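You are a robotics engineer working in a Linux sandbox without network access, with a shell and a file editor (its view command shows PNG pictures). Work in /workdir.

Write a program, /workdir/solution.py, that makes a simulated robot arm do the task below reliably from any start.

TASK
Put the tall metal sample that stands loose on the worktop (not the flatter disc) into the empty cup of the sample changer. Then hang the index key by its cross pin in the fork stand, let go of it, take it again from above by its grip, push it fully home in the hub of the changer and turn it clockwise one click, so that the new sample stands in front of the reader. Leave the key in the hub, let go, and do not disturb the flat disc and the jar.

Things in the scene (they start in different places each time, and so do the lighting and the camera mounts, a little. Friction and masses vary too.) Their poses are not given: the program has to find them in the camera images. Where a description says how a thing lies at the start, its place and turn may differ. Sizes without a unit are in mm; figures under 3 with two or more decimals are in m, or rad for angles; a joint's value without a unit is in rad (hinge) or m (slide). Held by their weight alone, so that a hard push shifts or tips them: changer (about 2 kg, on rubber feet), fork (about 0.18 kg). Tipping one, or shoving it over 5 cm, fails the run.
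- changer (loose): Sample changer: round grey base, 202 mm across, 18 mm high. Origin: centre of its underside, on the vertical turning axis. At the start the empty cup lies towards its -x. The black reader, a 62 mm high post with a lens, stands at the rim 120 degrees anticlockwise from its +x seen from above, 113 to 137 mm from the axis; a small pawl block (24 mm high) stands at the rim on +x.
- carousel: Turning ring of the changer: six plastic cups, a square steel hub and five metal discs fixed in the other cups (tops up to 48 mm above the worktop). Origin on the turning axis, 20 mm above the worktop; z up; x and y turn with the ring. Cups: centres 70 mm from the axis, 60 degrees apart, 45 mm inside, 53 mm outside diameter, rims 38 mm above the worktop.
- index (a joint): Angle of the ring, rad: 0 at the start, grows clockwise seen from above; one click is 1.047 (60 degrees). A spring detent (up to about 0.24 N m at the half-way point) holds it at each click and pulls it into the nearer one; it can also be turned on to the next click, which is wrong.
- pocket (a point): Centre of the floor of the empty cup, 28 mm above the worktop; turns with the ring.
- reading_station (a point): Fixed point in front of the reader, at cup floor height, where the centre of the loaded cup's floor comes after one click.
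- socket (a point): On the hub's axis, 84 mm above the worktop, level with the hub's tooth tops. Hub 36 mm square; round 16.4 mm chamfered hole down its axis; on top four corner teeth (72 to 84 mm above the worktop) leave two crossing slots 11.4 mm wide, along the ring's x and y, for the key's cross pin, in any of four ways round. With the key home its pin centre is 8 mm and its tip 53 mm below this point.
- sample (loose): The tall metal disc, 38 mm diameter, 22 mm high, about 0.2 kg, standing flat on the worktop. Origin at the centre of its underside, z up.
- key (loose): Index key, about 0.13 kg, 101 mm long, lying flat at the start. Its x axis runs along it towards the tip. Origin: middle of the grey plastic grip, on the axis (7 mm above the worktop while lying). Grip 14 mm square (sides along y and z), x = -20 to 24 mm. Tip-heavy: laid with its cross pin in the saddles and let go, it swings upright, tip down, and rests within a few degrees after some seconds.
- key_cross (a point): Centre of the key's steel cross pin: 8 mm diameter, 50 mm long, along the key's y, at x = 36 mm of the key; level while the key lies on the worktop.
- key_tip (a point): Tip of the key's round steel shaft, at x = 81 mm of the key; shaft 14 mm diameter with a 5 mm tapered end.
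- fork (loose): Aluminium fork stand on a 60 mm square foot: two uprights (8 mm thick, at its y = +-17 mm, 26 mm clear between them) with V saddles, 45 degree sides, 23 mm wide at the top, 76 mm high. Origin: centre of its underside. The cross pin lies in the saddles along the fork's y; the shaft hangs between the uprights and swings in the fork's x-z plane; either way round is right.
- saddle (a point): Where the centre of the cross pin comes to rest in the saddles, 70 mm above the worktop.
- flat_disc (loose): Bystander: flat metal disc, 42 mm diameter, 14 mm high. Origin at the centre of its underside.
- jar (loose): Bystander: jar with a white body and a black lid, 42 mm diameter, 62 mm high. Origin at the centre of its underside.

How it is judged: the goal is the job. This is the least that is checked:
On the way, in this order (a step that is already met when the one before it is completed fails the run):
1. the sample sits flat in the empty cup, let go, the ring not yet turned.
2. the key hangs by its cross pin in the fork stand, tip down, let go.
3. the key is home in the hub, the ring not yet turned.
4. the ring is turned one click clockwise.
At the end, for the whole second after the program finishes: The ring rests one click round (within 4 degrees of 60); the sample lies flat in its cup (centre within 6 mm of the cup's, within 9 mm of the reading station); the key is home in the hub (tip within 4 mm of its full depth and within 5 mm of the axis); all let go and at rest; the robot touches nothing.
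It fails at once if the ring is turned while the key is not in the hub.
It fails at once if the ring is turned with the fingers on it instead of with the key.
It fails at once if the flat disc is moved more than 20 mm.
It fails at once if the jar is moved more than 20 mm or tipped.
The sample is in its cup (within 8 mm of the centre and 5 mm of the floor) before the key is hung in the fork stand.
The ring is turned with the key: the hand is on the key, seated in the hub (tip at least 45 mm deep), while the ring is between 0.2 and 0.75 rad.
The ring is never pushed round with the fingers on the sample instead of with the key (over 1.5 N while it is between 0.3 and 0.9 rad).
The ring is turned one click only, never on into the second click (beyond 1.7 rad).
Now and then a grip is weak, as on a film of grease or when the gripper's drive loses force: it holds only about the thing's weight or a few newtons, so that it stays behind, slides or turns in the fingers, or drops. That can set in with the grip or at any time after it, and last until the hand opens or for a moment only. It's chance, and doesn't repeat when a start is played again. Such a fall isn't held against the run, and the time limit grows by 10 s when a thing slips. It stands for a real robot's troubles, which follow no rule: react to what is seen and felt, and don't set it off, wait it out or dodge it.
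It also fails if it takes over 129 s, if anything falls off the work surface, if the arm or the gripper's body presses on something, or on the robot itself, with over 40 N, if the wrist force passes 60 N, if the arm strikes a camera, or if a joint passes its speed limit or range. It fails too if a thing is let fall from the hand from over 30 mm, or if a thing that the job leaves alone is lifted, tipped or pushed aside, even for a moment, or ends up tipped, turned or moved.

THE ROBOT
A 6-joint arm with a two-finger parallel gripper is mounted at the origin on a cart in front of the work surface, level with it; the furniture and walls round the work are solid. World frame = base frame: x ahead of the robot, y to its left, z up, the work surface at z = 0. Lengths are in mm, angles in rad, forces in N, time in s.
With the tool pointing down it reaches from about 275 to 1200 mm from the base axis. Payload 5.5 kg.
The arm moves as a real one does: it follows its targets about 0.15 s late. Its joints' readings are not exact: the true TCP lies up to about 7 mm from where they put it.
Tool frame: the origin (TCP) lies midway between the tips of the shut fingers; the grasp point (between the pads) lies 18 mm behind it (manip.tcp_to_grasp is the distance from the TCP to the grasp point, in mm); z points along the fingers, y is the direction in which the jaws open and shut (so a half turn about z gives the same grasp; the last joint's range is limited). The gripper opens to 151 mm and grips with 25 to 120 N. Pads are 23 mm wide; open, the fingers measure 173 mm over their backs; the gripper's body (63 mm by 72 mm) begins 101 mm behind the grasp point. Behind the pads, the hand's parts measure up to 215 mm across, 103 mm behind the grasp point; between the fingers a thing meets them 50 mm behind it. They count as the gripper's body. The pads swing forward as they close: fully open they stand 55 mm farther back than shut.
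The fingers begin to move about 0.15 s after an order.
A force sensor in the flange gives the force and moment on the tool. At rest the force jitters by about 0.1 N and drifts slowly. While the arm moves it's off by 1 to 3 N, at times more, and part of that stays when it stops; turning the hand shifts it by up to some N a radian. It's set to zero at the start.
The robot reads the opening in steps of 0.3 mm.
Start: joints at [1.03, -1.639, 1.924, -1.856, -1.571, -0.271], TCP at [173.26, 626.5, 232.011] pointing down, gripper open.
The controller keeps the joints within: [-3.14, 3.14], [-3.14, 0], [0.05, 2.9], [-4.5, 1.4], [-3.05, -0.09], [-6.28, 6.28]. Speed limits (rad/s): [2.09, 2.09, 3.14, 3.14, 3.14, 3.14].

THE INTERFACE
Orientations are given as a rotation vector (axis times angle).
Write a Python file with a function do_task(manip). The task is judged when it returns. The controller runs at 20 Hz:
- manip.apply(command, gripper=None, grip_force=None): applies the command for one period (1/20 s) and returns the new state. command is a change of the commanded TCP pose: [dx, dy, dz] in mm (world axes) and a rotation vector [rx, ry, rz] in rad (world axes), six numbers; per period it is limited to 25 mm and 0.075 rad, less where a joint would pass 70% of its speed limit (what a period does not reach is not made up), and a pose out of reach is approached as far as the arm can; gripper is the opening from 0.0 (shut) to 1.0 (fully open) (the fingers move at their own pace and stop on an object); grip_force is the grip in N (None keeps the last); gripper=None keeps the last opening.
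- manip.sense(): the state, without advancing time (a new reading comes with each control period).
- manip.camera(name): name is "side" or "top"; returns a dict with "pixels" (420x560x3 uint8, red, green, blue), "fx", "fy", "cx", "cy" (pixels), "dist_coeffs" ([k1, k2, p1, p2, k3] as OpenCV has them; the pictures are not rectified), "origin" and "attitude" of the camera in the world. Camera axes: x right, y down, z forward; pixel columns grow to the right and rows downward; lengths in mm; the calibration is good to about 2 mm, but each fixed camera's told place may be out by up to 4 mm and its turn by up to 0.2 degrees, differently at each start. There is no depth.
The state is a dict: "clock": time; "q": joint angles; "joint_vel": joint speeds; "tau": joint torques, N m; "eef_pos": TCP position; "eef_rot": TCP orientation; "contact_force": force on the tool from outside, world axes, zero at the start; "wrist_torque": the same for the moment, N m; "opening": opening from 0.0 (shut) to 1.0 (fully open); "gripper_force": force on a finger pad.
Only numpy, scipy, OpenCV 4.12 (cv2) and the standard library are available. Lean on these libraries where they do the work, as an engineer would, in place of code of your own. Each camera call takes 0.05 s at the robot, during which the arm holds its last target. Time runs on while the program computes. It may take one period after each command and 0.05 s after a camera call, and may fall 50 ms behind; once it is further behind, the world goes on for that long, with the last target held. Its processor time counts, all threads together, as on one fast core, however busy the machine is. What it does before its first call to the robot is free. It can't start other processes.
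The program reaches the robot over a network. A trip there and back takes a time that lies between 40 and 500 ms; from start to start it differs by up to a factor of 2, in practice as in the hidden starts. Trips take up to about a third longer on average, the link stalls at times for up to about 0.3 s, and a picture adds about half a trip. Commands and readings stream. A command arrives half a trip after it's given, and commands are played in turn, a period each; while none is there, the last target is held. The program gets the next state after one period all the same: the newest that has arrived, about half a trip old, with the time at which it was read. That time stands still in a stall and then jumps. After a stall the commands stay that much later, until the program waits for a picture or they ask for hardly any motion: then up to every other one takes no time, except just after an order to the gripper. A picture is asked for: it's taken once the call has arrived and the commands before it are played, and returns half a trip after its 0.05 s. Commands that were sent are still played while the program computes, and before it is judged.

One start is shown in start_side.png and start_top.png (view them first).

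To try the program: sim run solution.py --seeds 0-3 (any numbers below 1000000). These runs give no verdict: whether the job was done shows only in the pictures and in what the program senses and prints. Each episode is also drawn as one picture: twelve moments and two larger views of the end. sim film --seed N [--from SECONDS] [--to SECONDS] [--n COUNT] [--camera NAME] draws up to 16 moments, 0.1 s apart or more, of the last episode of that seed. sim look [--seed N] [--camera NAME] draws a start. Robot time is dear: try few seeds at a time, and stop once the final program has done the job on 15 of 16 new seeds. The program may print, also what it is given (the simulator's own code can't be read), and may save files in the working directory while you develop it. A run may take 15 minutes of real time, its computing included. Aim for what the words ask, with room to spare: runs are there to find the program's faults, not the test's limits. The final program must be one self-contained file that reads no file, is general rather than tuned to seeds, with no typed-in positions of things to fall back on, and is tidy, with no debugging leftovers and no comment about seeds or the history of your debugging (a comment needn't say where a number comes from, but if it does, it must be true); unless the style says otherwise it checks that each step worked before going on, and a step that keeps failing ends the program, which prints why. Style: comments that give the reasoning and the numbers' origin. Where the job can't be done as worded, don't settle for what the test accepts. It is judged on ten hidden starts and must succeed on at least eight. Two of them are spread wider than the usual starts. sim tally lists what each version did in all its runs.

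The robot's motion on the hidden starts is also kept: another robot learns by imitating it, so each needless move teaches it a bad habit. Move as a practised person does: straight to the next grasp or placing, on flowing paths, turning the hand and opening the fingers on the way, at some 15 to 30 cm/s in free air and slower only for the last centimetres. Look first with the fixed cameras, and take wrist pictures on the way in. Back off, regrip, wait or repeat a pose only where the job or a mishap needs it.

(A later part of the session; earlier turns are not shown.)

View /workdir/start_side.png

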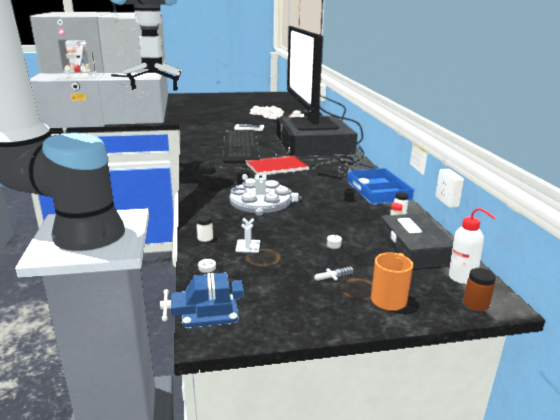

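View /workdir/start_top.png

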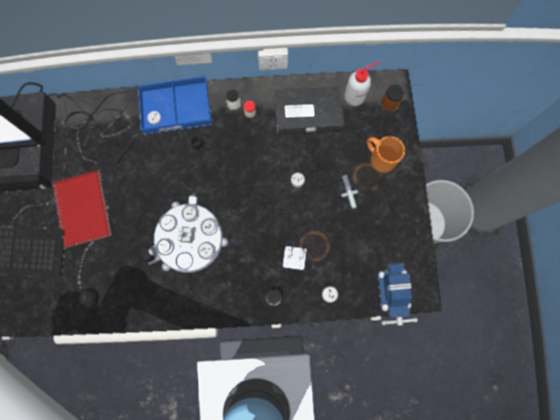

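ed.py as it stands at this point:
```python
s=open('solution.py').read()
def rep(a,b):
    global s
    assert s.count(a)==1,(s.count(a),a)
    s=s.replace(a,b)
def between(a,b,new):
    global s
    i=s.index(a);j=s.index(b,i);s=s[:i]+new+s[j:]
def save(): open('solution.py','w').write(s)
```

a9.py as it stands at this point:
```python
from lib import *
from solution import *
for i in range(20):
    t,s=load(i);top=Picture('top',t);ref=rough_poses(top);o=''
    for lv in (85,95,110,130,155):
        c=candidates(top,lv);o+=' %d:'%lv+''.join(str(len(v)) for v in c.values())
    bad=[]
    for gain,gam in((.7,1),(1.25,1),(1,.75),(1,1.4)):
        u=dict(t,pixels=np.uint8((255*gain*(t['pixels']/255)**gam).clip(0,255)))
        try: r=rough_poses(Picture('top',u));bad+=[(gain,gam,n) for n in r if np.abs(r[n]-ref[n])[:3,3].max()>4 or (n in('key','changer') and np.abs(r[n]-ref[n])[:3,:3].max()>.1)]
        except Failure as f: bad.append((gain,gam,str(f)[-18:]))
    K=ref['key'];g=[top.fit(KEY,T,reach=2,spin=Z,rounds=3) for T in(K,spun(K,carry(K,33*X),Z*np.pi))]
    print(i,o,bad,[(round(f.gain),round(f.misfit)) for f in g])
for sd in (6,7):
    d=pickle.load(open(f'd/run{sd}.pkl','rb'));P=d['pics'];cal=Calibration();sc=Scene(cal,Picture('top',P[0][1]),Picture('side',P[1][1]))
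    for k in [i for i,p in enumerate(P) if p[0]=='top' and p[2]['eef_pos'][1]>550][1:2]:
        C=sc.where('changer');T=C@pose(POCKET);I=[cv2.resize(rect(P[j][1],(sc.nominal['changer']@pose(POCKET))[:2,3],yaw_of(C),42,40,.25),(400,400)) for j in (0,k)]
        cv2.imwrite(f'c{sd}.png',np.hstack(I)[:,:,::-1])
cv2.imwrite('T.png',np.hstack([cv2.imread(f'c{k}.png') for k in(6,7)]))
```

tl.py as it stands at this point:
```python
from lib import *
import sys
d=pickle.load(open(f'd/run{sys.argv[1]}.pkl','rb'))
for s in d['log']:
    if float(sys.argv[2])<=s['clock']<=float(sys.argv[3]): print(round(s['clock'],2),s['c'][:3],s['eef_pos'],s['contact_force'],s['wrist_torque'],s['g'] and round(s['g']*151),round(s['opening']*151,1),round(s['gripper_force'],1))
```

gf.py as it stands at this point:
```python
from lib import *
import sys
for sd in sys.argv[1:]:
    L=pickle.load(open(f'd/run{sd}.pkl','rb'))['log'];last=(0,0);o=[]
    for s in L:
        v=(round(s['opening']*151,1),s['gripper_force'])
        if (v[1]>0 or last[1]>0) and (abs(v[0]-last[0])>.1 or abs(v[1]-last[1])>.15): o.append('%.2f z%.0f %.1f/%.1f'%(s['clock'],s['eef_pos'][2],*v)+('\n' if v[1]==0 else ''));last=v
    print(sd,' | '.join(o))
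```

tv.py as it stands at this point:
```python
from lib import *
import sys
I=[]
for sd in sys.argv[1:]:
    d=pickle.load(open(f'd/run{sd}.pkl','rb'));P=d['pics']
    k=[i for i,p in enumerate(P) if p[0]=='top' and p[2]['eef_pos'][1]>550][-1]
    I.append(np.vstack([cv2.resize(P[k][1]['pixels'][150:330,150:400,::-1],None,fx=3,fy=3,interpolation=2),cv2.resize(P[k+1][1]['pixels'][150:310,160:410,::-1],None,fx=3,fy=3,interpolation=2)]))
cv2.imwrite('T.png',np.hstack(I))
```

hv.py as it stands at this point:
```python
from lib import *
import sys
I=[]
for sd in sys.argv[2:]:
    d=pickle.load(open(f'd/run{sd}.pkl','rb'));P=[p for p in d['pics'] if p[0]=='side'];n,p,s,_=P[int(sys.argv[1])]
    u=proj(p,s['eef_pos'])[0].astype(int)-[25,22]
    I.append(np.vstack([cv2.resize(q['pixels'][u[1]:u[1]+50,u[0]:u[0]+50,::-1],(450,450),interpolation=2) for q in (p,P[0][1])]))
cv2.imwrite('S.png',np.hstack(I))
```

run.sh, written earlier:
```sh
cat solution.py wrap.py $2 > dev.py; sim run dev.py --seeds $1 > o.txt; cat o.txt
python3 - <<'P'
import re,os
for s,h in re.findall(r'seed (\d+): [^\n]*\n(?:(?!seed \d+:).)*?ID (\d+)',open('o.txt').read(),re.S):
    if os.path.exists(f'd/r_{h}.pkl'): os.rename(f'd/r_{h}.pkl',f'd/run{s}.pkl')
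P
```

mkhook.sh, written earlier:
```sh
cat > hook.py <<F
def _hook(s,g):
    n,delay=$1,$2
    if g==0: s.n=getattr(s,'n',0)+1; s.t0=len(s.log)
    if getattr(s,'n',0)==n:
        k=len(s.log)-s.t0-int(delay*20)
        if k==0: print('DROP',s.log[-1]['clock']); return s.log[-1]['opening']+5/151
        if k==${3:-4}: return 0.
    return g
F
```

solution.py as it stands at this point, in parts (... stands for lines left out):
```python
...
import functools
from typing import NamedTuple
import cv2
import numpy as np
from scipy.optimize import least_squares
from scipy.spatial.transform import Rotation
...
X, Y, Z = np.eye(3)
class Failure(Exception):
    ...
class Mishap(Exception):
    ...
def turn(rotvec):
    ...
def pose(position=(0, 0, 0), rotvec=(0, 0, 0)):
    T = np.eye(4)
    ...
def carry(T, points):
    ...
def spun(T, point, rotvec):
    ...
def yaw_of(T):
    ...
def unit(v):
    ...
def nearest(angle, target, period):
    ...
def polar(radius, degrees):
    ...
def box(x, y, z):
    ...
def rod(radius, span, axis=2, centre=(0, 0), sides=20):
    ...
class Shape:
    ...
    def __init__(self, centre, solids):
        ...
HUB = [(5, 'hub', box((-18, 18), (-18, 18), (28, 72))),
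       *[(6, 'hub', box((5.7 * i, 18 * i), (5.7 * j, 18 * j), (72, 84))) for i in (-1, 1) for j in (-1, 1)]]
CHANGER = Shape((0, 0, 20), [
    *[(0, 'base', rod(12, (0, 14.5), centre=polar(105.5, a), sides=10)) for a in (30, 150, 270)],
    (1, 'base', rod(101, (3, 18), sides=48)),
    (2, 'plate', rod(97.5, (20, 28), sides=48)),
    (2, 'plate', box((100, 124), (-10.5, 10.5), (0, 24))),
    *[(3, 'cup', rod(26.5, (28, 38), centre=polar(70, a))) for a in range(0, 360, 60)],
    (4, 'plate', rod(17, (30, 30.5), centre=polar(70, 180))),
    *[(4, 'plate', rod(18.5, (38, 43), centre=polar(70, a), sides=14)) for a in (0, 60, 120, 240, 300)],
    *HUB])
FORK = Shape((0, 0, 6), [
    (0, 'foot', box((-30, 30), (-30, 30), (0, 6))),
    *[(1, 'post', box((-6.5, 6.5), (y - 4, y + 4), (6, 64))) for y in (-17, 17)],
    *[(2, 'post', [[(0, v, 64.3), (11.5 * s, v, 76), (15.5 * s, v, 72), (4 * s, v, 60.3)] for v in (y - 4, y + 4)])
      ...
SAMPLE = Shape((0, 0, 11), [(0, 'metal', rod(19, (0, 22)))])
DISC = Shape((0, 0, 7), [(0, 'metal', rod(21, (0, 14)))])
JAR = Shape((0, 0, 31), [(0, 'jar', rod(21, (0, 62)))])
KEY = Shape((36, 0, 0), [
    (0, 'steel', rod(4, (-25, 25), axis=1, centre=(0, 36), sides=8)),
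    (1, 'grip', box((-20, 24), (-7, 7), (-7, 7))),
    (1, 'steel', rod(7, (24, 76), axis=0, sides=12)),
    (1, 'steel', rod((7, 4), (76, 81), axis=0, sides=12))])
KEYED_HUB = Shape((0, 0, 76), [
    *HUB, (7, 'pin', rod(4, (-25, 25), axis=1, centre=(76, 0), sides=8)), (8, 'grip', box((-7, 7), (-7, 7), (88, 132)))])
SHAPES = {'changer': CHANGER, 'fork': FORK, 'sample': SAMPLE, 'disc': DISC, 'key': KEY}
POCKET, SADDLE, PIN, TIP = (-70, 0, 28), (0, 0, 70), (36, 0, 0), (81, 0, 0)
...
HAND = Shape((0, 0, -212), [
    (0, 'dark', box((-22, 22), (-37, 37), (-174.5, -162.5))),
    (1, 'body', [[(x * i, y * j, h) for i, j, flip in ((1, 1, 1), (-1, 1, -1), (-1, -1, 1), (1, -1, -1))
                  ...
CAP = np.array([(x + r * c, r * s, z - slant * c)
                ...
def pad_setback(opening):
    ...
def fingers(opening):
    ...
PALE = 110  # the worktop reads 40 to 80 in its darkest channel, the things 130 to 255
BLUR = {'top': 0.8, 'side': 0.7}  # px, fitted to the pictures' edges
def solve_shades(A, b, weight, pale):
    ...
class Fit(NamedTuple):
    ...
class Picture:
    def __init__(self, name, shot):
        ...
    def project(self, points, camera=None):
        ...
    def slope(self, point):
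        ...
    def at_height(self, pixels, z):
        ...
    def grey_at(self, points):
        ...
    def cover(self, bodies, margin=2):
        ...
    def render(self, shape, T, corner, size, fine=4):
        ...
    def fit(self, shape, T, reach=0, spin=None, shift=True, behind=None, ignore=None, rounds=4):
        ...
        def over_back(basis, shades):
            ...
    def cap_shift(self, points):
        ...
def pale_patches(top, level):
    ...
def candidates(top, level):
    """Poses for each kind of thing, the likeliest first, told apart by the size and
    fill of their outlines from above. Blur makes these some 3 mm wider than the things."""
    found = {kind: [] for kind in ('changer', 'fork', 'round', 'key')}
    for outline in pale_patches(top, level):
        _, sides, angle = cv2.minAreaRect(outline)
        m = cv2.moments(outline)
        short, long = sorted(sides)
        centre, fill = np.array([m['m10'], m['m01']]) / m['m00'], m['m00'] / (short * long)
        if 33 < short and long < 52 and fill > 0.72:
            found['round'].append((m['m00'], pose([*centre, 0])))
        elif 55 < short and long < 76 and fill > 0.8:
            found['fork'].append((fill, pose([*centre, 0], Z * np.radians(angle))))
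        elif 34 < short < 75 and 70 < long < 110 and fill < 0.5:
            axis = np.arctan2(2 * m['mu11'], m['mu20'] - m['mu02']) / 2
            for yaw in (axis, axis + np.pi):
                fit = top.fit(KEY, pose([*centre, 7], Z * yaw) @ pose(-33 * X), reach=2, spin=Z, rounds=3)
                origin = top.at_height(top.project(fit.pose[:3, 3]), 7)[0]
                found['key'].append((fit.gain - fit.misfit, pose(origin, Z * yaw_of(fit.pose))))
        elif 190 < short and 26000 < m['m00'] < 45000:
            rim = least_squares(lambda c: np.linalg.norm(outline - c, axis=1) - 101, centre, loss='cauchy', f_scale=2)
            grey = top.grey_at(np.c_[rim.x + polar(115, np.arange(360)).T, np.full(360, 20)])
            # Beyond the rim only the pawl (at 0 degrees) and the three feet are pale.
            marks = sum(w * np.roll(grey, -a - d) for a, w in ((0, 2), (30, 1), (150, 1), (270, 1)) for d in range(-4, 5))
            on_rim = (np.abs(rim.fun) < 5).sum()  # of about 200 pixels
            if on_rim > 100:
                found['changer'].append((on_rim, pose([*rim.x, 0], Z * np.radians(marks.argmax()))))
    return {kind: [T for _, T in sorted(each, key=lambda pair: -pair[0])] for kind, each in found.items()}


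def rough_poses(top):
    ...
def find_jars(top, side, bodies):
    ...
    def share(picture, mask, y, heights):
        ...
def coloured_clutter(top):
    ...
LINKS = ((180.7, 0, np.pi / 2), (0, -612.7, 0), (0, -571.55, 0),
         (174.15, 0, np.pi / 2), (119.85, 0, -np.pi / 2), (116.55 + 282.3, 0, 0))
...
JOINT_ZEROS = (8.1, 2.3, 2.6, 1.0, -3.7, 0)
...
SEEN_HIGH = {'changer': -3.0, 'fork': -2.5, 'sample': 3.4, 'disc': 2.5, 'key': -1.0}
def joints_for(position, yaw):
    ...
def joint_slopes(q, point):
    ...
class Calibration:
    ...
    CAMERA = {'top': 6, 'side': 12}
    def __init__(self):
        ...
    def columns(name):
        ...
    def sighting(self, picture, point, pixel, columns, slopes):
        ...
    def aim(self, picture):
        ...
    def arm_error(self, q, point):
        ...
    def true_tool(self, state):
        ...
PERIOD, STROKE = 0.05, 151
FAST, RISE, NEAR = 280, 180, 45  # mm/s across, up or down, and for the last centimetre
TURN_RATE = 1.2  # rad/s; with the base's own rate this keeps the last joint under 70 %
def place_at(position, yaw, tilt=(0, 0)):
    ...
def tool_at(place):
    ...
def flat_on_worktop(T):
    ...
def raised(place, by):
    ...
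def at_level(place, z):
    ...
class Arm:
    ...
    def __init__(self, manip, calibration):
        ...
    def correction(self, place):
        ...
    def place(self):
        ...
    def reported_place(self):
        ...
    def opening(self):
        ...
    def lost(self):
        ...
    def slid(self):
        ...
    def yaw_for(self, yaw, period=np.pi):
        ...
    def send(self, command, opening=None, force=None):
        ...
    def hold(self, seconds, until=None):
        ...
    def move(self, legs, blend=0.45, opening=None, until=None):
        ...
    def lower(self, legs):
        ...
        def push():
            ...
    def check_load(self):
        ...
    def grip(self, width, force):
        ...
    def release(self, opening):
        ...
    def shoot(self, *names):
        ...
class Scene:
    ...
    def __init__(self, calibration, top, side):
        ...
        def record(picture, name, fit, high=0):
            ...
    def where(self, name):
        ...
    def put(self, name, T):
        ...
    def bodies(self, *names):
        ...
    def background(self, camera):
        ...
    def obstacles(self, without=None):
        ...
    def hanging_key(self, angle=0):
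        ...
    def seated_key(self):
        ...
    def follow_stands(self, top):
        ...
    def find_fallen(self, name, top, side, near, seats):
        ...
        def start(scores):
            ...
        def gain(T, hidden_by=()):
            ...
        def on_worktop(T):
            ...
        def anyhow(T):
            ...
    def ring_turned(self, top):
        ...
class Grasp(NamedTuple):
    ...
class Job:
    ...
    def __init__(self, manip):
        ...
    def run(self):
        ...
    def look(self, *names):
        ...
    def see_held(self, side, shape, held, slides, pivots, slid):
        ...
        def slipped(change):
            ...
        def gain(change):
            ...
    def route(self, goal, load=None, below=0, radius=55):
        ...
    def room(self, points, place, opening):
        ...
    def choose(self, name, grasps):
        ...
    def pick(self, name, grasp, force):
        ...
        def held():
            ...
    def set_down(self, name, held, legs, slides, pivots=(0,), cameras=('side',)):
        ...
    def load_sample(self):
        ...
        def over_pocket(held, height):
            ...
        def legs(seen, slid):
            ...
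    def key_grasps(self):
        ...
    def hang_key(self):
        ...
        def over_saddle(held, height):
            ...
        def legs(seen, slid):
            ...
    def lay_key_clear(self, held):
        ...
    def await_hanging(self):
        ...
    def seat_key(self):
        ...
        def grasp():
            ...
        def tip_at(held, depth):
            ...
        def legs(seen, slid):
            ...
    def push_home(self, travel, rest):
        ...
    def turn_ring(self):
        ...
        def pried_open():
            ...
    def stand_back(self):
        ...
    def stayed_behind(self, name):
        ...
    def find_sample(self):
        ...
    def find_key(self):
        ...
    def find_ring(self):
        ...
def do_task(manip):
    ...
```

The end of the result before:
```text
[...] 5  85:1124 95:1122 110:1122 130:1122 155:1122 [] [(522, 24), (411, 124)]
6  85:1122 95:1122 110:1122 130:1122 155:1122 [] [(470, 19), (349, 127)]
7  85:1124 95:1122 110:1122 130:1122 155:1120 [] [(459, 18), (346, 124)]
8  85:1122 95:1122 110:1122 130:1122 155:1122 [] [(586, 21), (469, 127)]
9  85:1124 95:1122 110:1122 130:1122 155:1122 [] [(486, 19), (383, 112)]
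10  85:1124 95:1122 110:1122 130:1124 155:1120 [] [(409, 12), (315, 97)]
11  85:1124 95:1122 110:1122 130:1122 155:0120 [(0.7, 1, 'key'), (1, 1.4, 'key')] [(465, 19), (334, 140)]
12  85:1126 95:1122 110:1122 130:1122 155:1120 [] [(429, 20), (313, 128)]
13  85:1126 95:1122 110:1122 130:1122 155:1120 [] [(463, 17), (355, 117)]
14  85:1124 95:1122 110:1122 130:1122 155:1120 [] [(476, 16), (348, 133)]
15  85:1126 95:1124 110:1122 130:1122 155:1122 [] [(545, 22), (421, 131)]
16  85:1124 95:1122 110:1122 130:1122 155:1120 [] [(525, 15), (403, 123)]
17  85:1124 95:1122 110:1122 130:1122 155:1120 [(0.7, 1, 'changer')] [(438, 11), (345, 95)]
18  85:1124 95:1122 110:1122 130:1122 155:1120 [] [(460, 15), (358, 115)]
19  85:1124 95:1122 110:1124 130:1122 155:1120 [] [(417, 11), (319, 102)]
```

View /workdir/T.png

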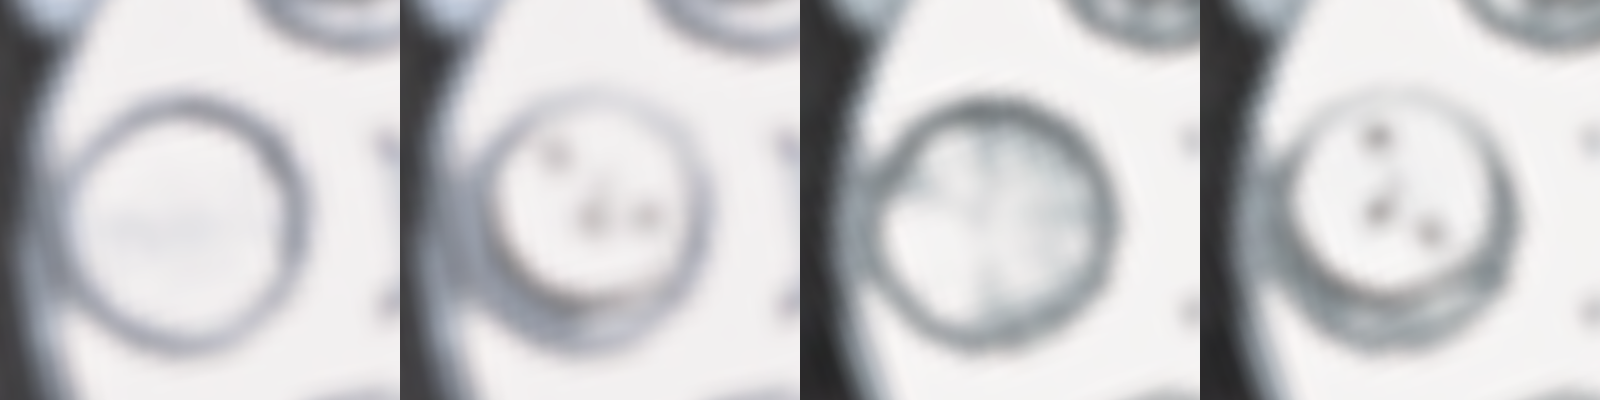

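```bash
cd /workdir; python3 - <<'E'
from ed import *
rep("""                found['key'].append((fit.gain - fit.misfit, pose(origin, Z * yaw_of(fit.pose))))""","""                if fit.gain > 3 * fit.misfit and fit.gain > 100:
                    found['key'].append((fit.gain - fit.misfit, pose(origin, Z * yaw_of(fit.pose))))""")
save()
E
OMP_NUM_THREADS=1 python3 a9.py | grep -c "\[\] "
cat > mkpic.sh <<'E'
cat > hook.py <<F
def _hook(s,g):
    if len(s.pics)==$1:
        k=len(s.log)-s.pics[-1][3]-$2
        if k==0: print('DROP',s.log[-1]['clock']); return s.log[-1]['opening']+5/151
        if k==${3:-4}: return 0.
    return g
F
E
F='grep -v -e MARK -e GRASP -e ^1.run'
bash mkpic.sh 4 0; bash run.sh 9 hook.py | $F; bash mkhook.sh 4 0.35 14; bash run.sh 10 hook.py| $F; bash mkhook.sh 4 1.1 8; bash run.sh 11 hook.py| $F; bash mkhook.sh 3 0.6 10; bash run.sh 12 hook.py| $F
```

```text
17
seed 9: stopped at 10.45 s: the force at the wrist passed 60 N (10.45 s, 0.17 s of it while the program computed)
  peaks (forces smoothed over 0.04 s; joint_speed as a share of its limit): {'wrist_N': 66.7, 'joint_speed': 0.27}
  printed:
    ID 271047
    HELD False 29.559439 29.559439 [0. 0. 0.] 36.071777188328916
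    DROP 8.1167
    10.1 s, load_sample: the load slipped from the fingers
seed 9 drawn, picture: /workdir/pics/film_49_9.png
seed 10: ran (69.76 s, 0.82 s of it while the program computed)
  peaks (forces smoothed over 0.04 s; joint_speed as a share of its limit): {'wrist_N': 11.92, 'joint_speed': 0.43}
  printed:
    ID 287172
    HELD False 35.572746 35.572746 [0. 0. 0.] 36.071777188328916
    HELD False 48.729424 103.998566 [-5.    6.    0.09] 10.758249336870028
    HANG 125.76246 1.3322676295501878e-15
    HELD False 111.627075 111.627075 [0. 0. 0.] 12.97318302387268
    HOME True 98.83972176032562
    DROP 29.8167
    30.3 s, turn_ring: the key turned in the fingers
    RING [np.float32(221.32545), np.float32(163.78766)]
    40.3 s, turn_ring: the fingers closed to 0 mm on a thing of 14 mm
    RING [np.float32(221.5115), np.float32(164.11746)]
    49.6 s, turn_ring: the fingers closed to 1 mm on a thing of 14 mm
    RING [np.float32(221.55539), np.float32(164.12788)]
    58.9 s, turn_ring: the fingers closed to 0 mm on a thing of 14 mm
    RING [np.float32(221.52429), np.float32(164.06479)]
    68.2 s, turn_ring: the fingers closed to 0 mm on a thing of 14 mm
    Stopped: turn_ring keeps failing: the fingers closed to 0 mm on a thing of 14 mm
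seed 10 drawn, picture: /workdir/pics/film_50_10.png
seed 11: ran (37.97 s, 0.41 s of it while the program computed)
  peaks (forces smoothed over 0.04 s; joint_speed as a share of its limit): {'wrist_N': 12.21, 'joint_speed': 0.38}
  printed:
    ID 276721
    HELD False 67.74432 67.74432 [0. 0. 0.] 36.071777188328916
    HELD False 57.91223 57.91223 [0. 0. 0.] 10.758249336870028
    HANG 74.19107 1.3322676295501878e-15
    HELD False 186.1034 186.1034 [0. 0. 0.] 12.97318302387268
    HOME True 98.40717909172704
    DROP 31.075
    31.6 s, turn_ring: the key turned in the fingers
    RING [np.float32(122.97601), np.float32(142.28108)]
seed 11 drawn, picture: /workdir/pics/film_51_11.png
seed 12: ran (52.9 s, 0.88 s of it while the program computed)
  peaks (forces smoothed over 0.04 s; joint_speed as a share of its limit): {'wrist_N': 17.21, 'joint_speed': 0.44}
  printed:
    ID 280356
    HELD False 41.192955 41.192955 [0. 0. 0.] 36.071777188328916
    HELD False 123.11646 125.51017 [-1.  0.  0.] 10.758249336870028
    HANG 66.07977 -0.07999999999999874
    DROP 26.0083
    27.6 s, seat_key: the load slipped from the fingers
    FALLEN -108.04534 [ 610.47 -144.94    7.  ] -3.5993042 [ 594.34 -132.34   66.59] [0.53 0.09 0.84]
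    SEATS [np.float32(173.64561), np.float32(-75.71933)]
    HANG 68.17115 1.3322676295501878e-15
    HELD False 95.70638 95.70638 [0. 0. 0.] 12.97318302387268
    HOME True 98.64495692561775
    TURN 0.306313018616551 0.0269737269704657
seed 12 drawn, picture: /workdir/pics/film_52_12.png
```

```bash
cd /workdir; python3 tl.py 9 8.5 11 | cut -c1-140;  python3 tl.py 10 39 40.6 | cut -c1-140|awk 'NR%3==0'; python3 gf.py 10 | head -3; python3 tv.py 10 11; python3 hv.py 2 10
```

View /workdir/T.png

View /workdir/S.png

```text
9.36 [ 0.   -0.01 -0.38] [474.8  117.22  94.77] [-2.16 -2.09 -2.76] [-0.02 -0.02  0.06] 0.0 36.1 25.6
9.41 [ 0.02 -0.03 -1.6 ] [474.8  117.22  94.77] [-2.02 -1.99 -2.55] [-0.01 -0.02  0.05] 0.0 36.1 25.6
9.45 [ 0.04 -0.07 -3.5 ] [474.8  117.22  94.77] [-2.32 -2.12 -2.65] [-0.01 -0.03  0.05] 0.0 36.1 25.6
9.5 [ 0.06 -0.11 -5.4 ] [474.78 117.22  94.76] [-2.37 -2.24 -2.66] [-0.02 -0.02  0.05] 0.0 36.1 25.6
9.53 [ 0.08 -0.14 -6.62] [474.79 117.22  94.77] [-2.19 -2.16 -2.43] [-0.02 -0.02  0.05] 0.0 36.1 25.6
9.61 [ 0.08 -0.14 -6.88] [474.8  117.22  94.78] [-2.27 -2.03 -2.57] [-0.01 -0.03  0.06] 0.0 36.1 25.6
9.65 [ 0.07 -0.13 -6.34] [474.8  117.22  94.77] [-2.1  -2.14 -2.87] [-0.01 -0.03  0.06] 0.0 36.1 25.6
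9.7 [ 0.06 -0.1  -5.22] [474.79 117.22  94.77] [-2.02 -1.88 -2.47] [-0.01 -0.01  0.06] 0.0 36.1 25.6
9.76 [ 0.04 -0.06 -3.8 ] [474.8  117.22  94.76] [-2.22 -2.14 -2.28] [-0.01 -0.02  0.06] 0.0 36.1 25.6
9.81 [ 0.02 -0.02 -2.58] [474.84 117.21  94.62] [-2.01 -2.34 -2.05] [-0.01 -0.02  0.05] 0.0 36.1 25.6
9.85 [ 0.01 -0.01 -1.92] [474.9  117.18  94.18] [-1.69 -2.55 -1.37] [-0.01 -0.01  0.05] 0.0 36.1 25.6
9.89 [ 0.01 -0.   -1.75] [475.03 117.14  93.17] [-1.62 -2.46  1.25] [-0.01 -0.01  0.05] 0.0 40.2 0.0
9.95 [ 0.01 -0.   -1.75] [475.34 117.04  90.34] [-1.33 -2.33  0.86] [-0.01 -0.01  0.05] 0.0 41.1 0.0
9.99 [ 0.01 -0.   -1.71] [475.47 116.98  87.14] [-2.05 -2.04  0.5 ] [-0.01 -0.02  0.06] 0.0 41.1 0.0
10.04 [ 0.01 -0.   -1.54] [475.56 116.89  82.17] [-3.1  -2.39  0.89] [-0.01 -0.02  0.06] 0.0 41.1 0.0
10.1 [ 0.01 -0.   -1.17] [475.51 116.76  75.39] [-2.84 -2.67  0.23] [-0.01 -0.02  0.05] 0.0 34.8 0.0
10.14 [ 0.   -0.   -0.69] [475.5  116.67  70.53] [-2.86 -1.78 -0.53] [-0.01 -0.02  0.06] 0.0 28.2 0.0
10.21 [0. 0. 0.] [475.5  116.54  63.52] [-2.26 -1.68 -0.19] [-0.02 -0.03  0.06] 44 17.4 0.0
10.26 [0. 0. 0.] [475.38 116.48  59.17] [-1.73 -1.79 -0.93] [-0.01 -0.    0.05] 44 9.5 0.0
39.12 [ 0.01 -0.   -4.  ] [610.52 172.32 160.25] [ 0.27 -1.83  0.19] [-0.19 -0.18 -0.02] 34 34.2 0.0
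39.27 [ 0.01 -0.   -3.88] [624.63 157.31 149.92] [-0.93 -0.5  -0.43] [-0.22 -0.19 -0.02] 34 33.9 0.0
39.42 [ 0.01 -0.   -2.27] [629.17 152.33 136.41] [ 0.63 -0.12  0.18] [-0.09 -0.05 -0.  ] 34 33.9 0.0
39.57 [ 0.   -0.   -0.31] [629.88 151.59 124.85] [ 0.15 -0.46  0.27] [-0.03 -0.02 -0.01] 34 33.9 0.0
39.73 [0. 0. 0.] [629.98 151.47 112.51] [ 0.07 -0.46 -1.27] [-0.04 -0.   -0.01] 0.0 33.9 0.0
39.88 [0. 0. 0.] [629.92 151.45 105.8 ] [-0.51 -0.36 -0.34] [-0.03 -0.01 -0.01] 0.0 33.9 0.0
40.03 [0. 0. 0.] [629.99 151.45 103.81] [-0.31  0.06 -0.06] [-0.03 -0.01 -0.02] 0.0 33.9 0.0
40.18 [0. 0. 0.] [630.05 151.45 103.5 ] [ 0.14 -0.01  0.32] [-0.03  0.    0.01] 0.0 14.2 0.0
40.33 [0. 0. 0.] [630.07 151.45 103.46] [0.32 0.2  0.18] [-0.03  0.    0.  ] 34 0.0 0.0
40.46 [0. 0. 0.] [630.06 151.45 103.45] [0.13 0.01 0.09] [-0.03  0.    0.01] 34 0.0 0.0
10 6.00 z12 37.7/2.0 | 6.05 z12 36.1/24.6 | 6.55 z13 36.1/25.2 | 6.59 z13 36.1/25.5 | 11.31 z42 41.1/0.0
 | 14.76 z5 14.2/1.4 | 14.80 z5 10.8/40.7 | 14.86 z5 10.8/41.4 | 15.25 z5 10.8/40.9 | 15.29 z5 10.8/40.5 | 19.41 z80 15.8/0.0
 | 24.25 z94 13.0/25.2 | 24.65 z94 13.0/25.0 | 24.69 z95 13.0/24.8 | 27.77 z152 13.0/25.0 | 27.82 z151 13.0/25.2 | 27.87 z149 13.0/25.5 | 27.92 z147 13.0/25.2 | 28.66 z106 13.0/25.4 | 29.32 z101 13.0/25.7 | 29.42 z101 13.0/26.0 | 29.47 z101 13.0/26.2 | 29.52 z101 13.0/26.3 | 29.57 z101 13.0/26.5 | 29.66 z101 13.0/26.8 | 29.77 z101 11.7/59.6 | 30.27 z102 14.2/1.6 | 30.32 z102 16.8/0.0
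```

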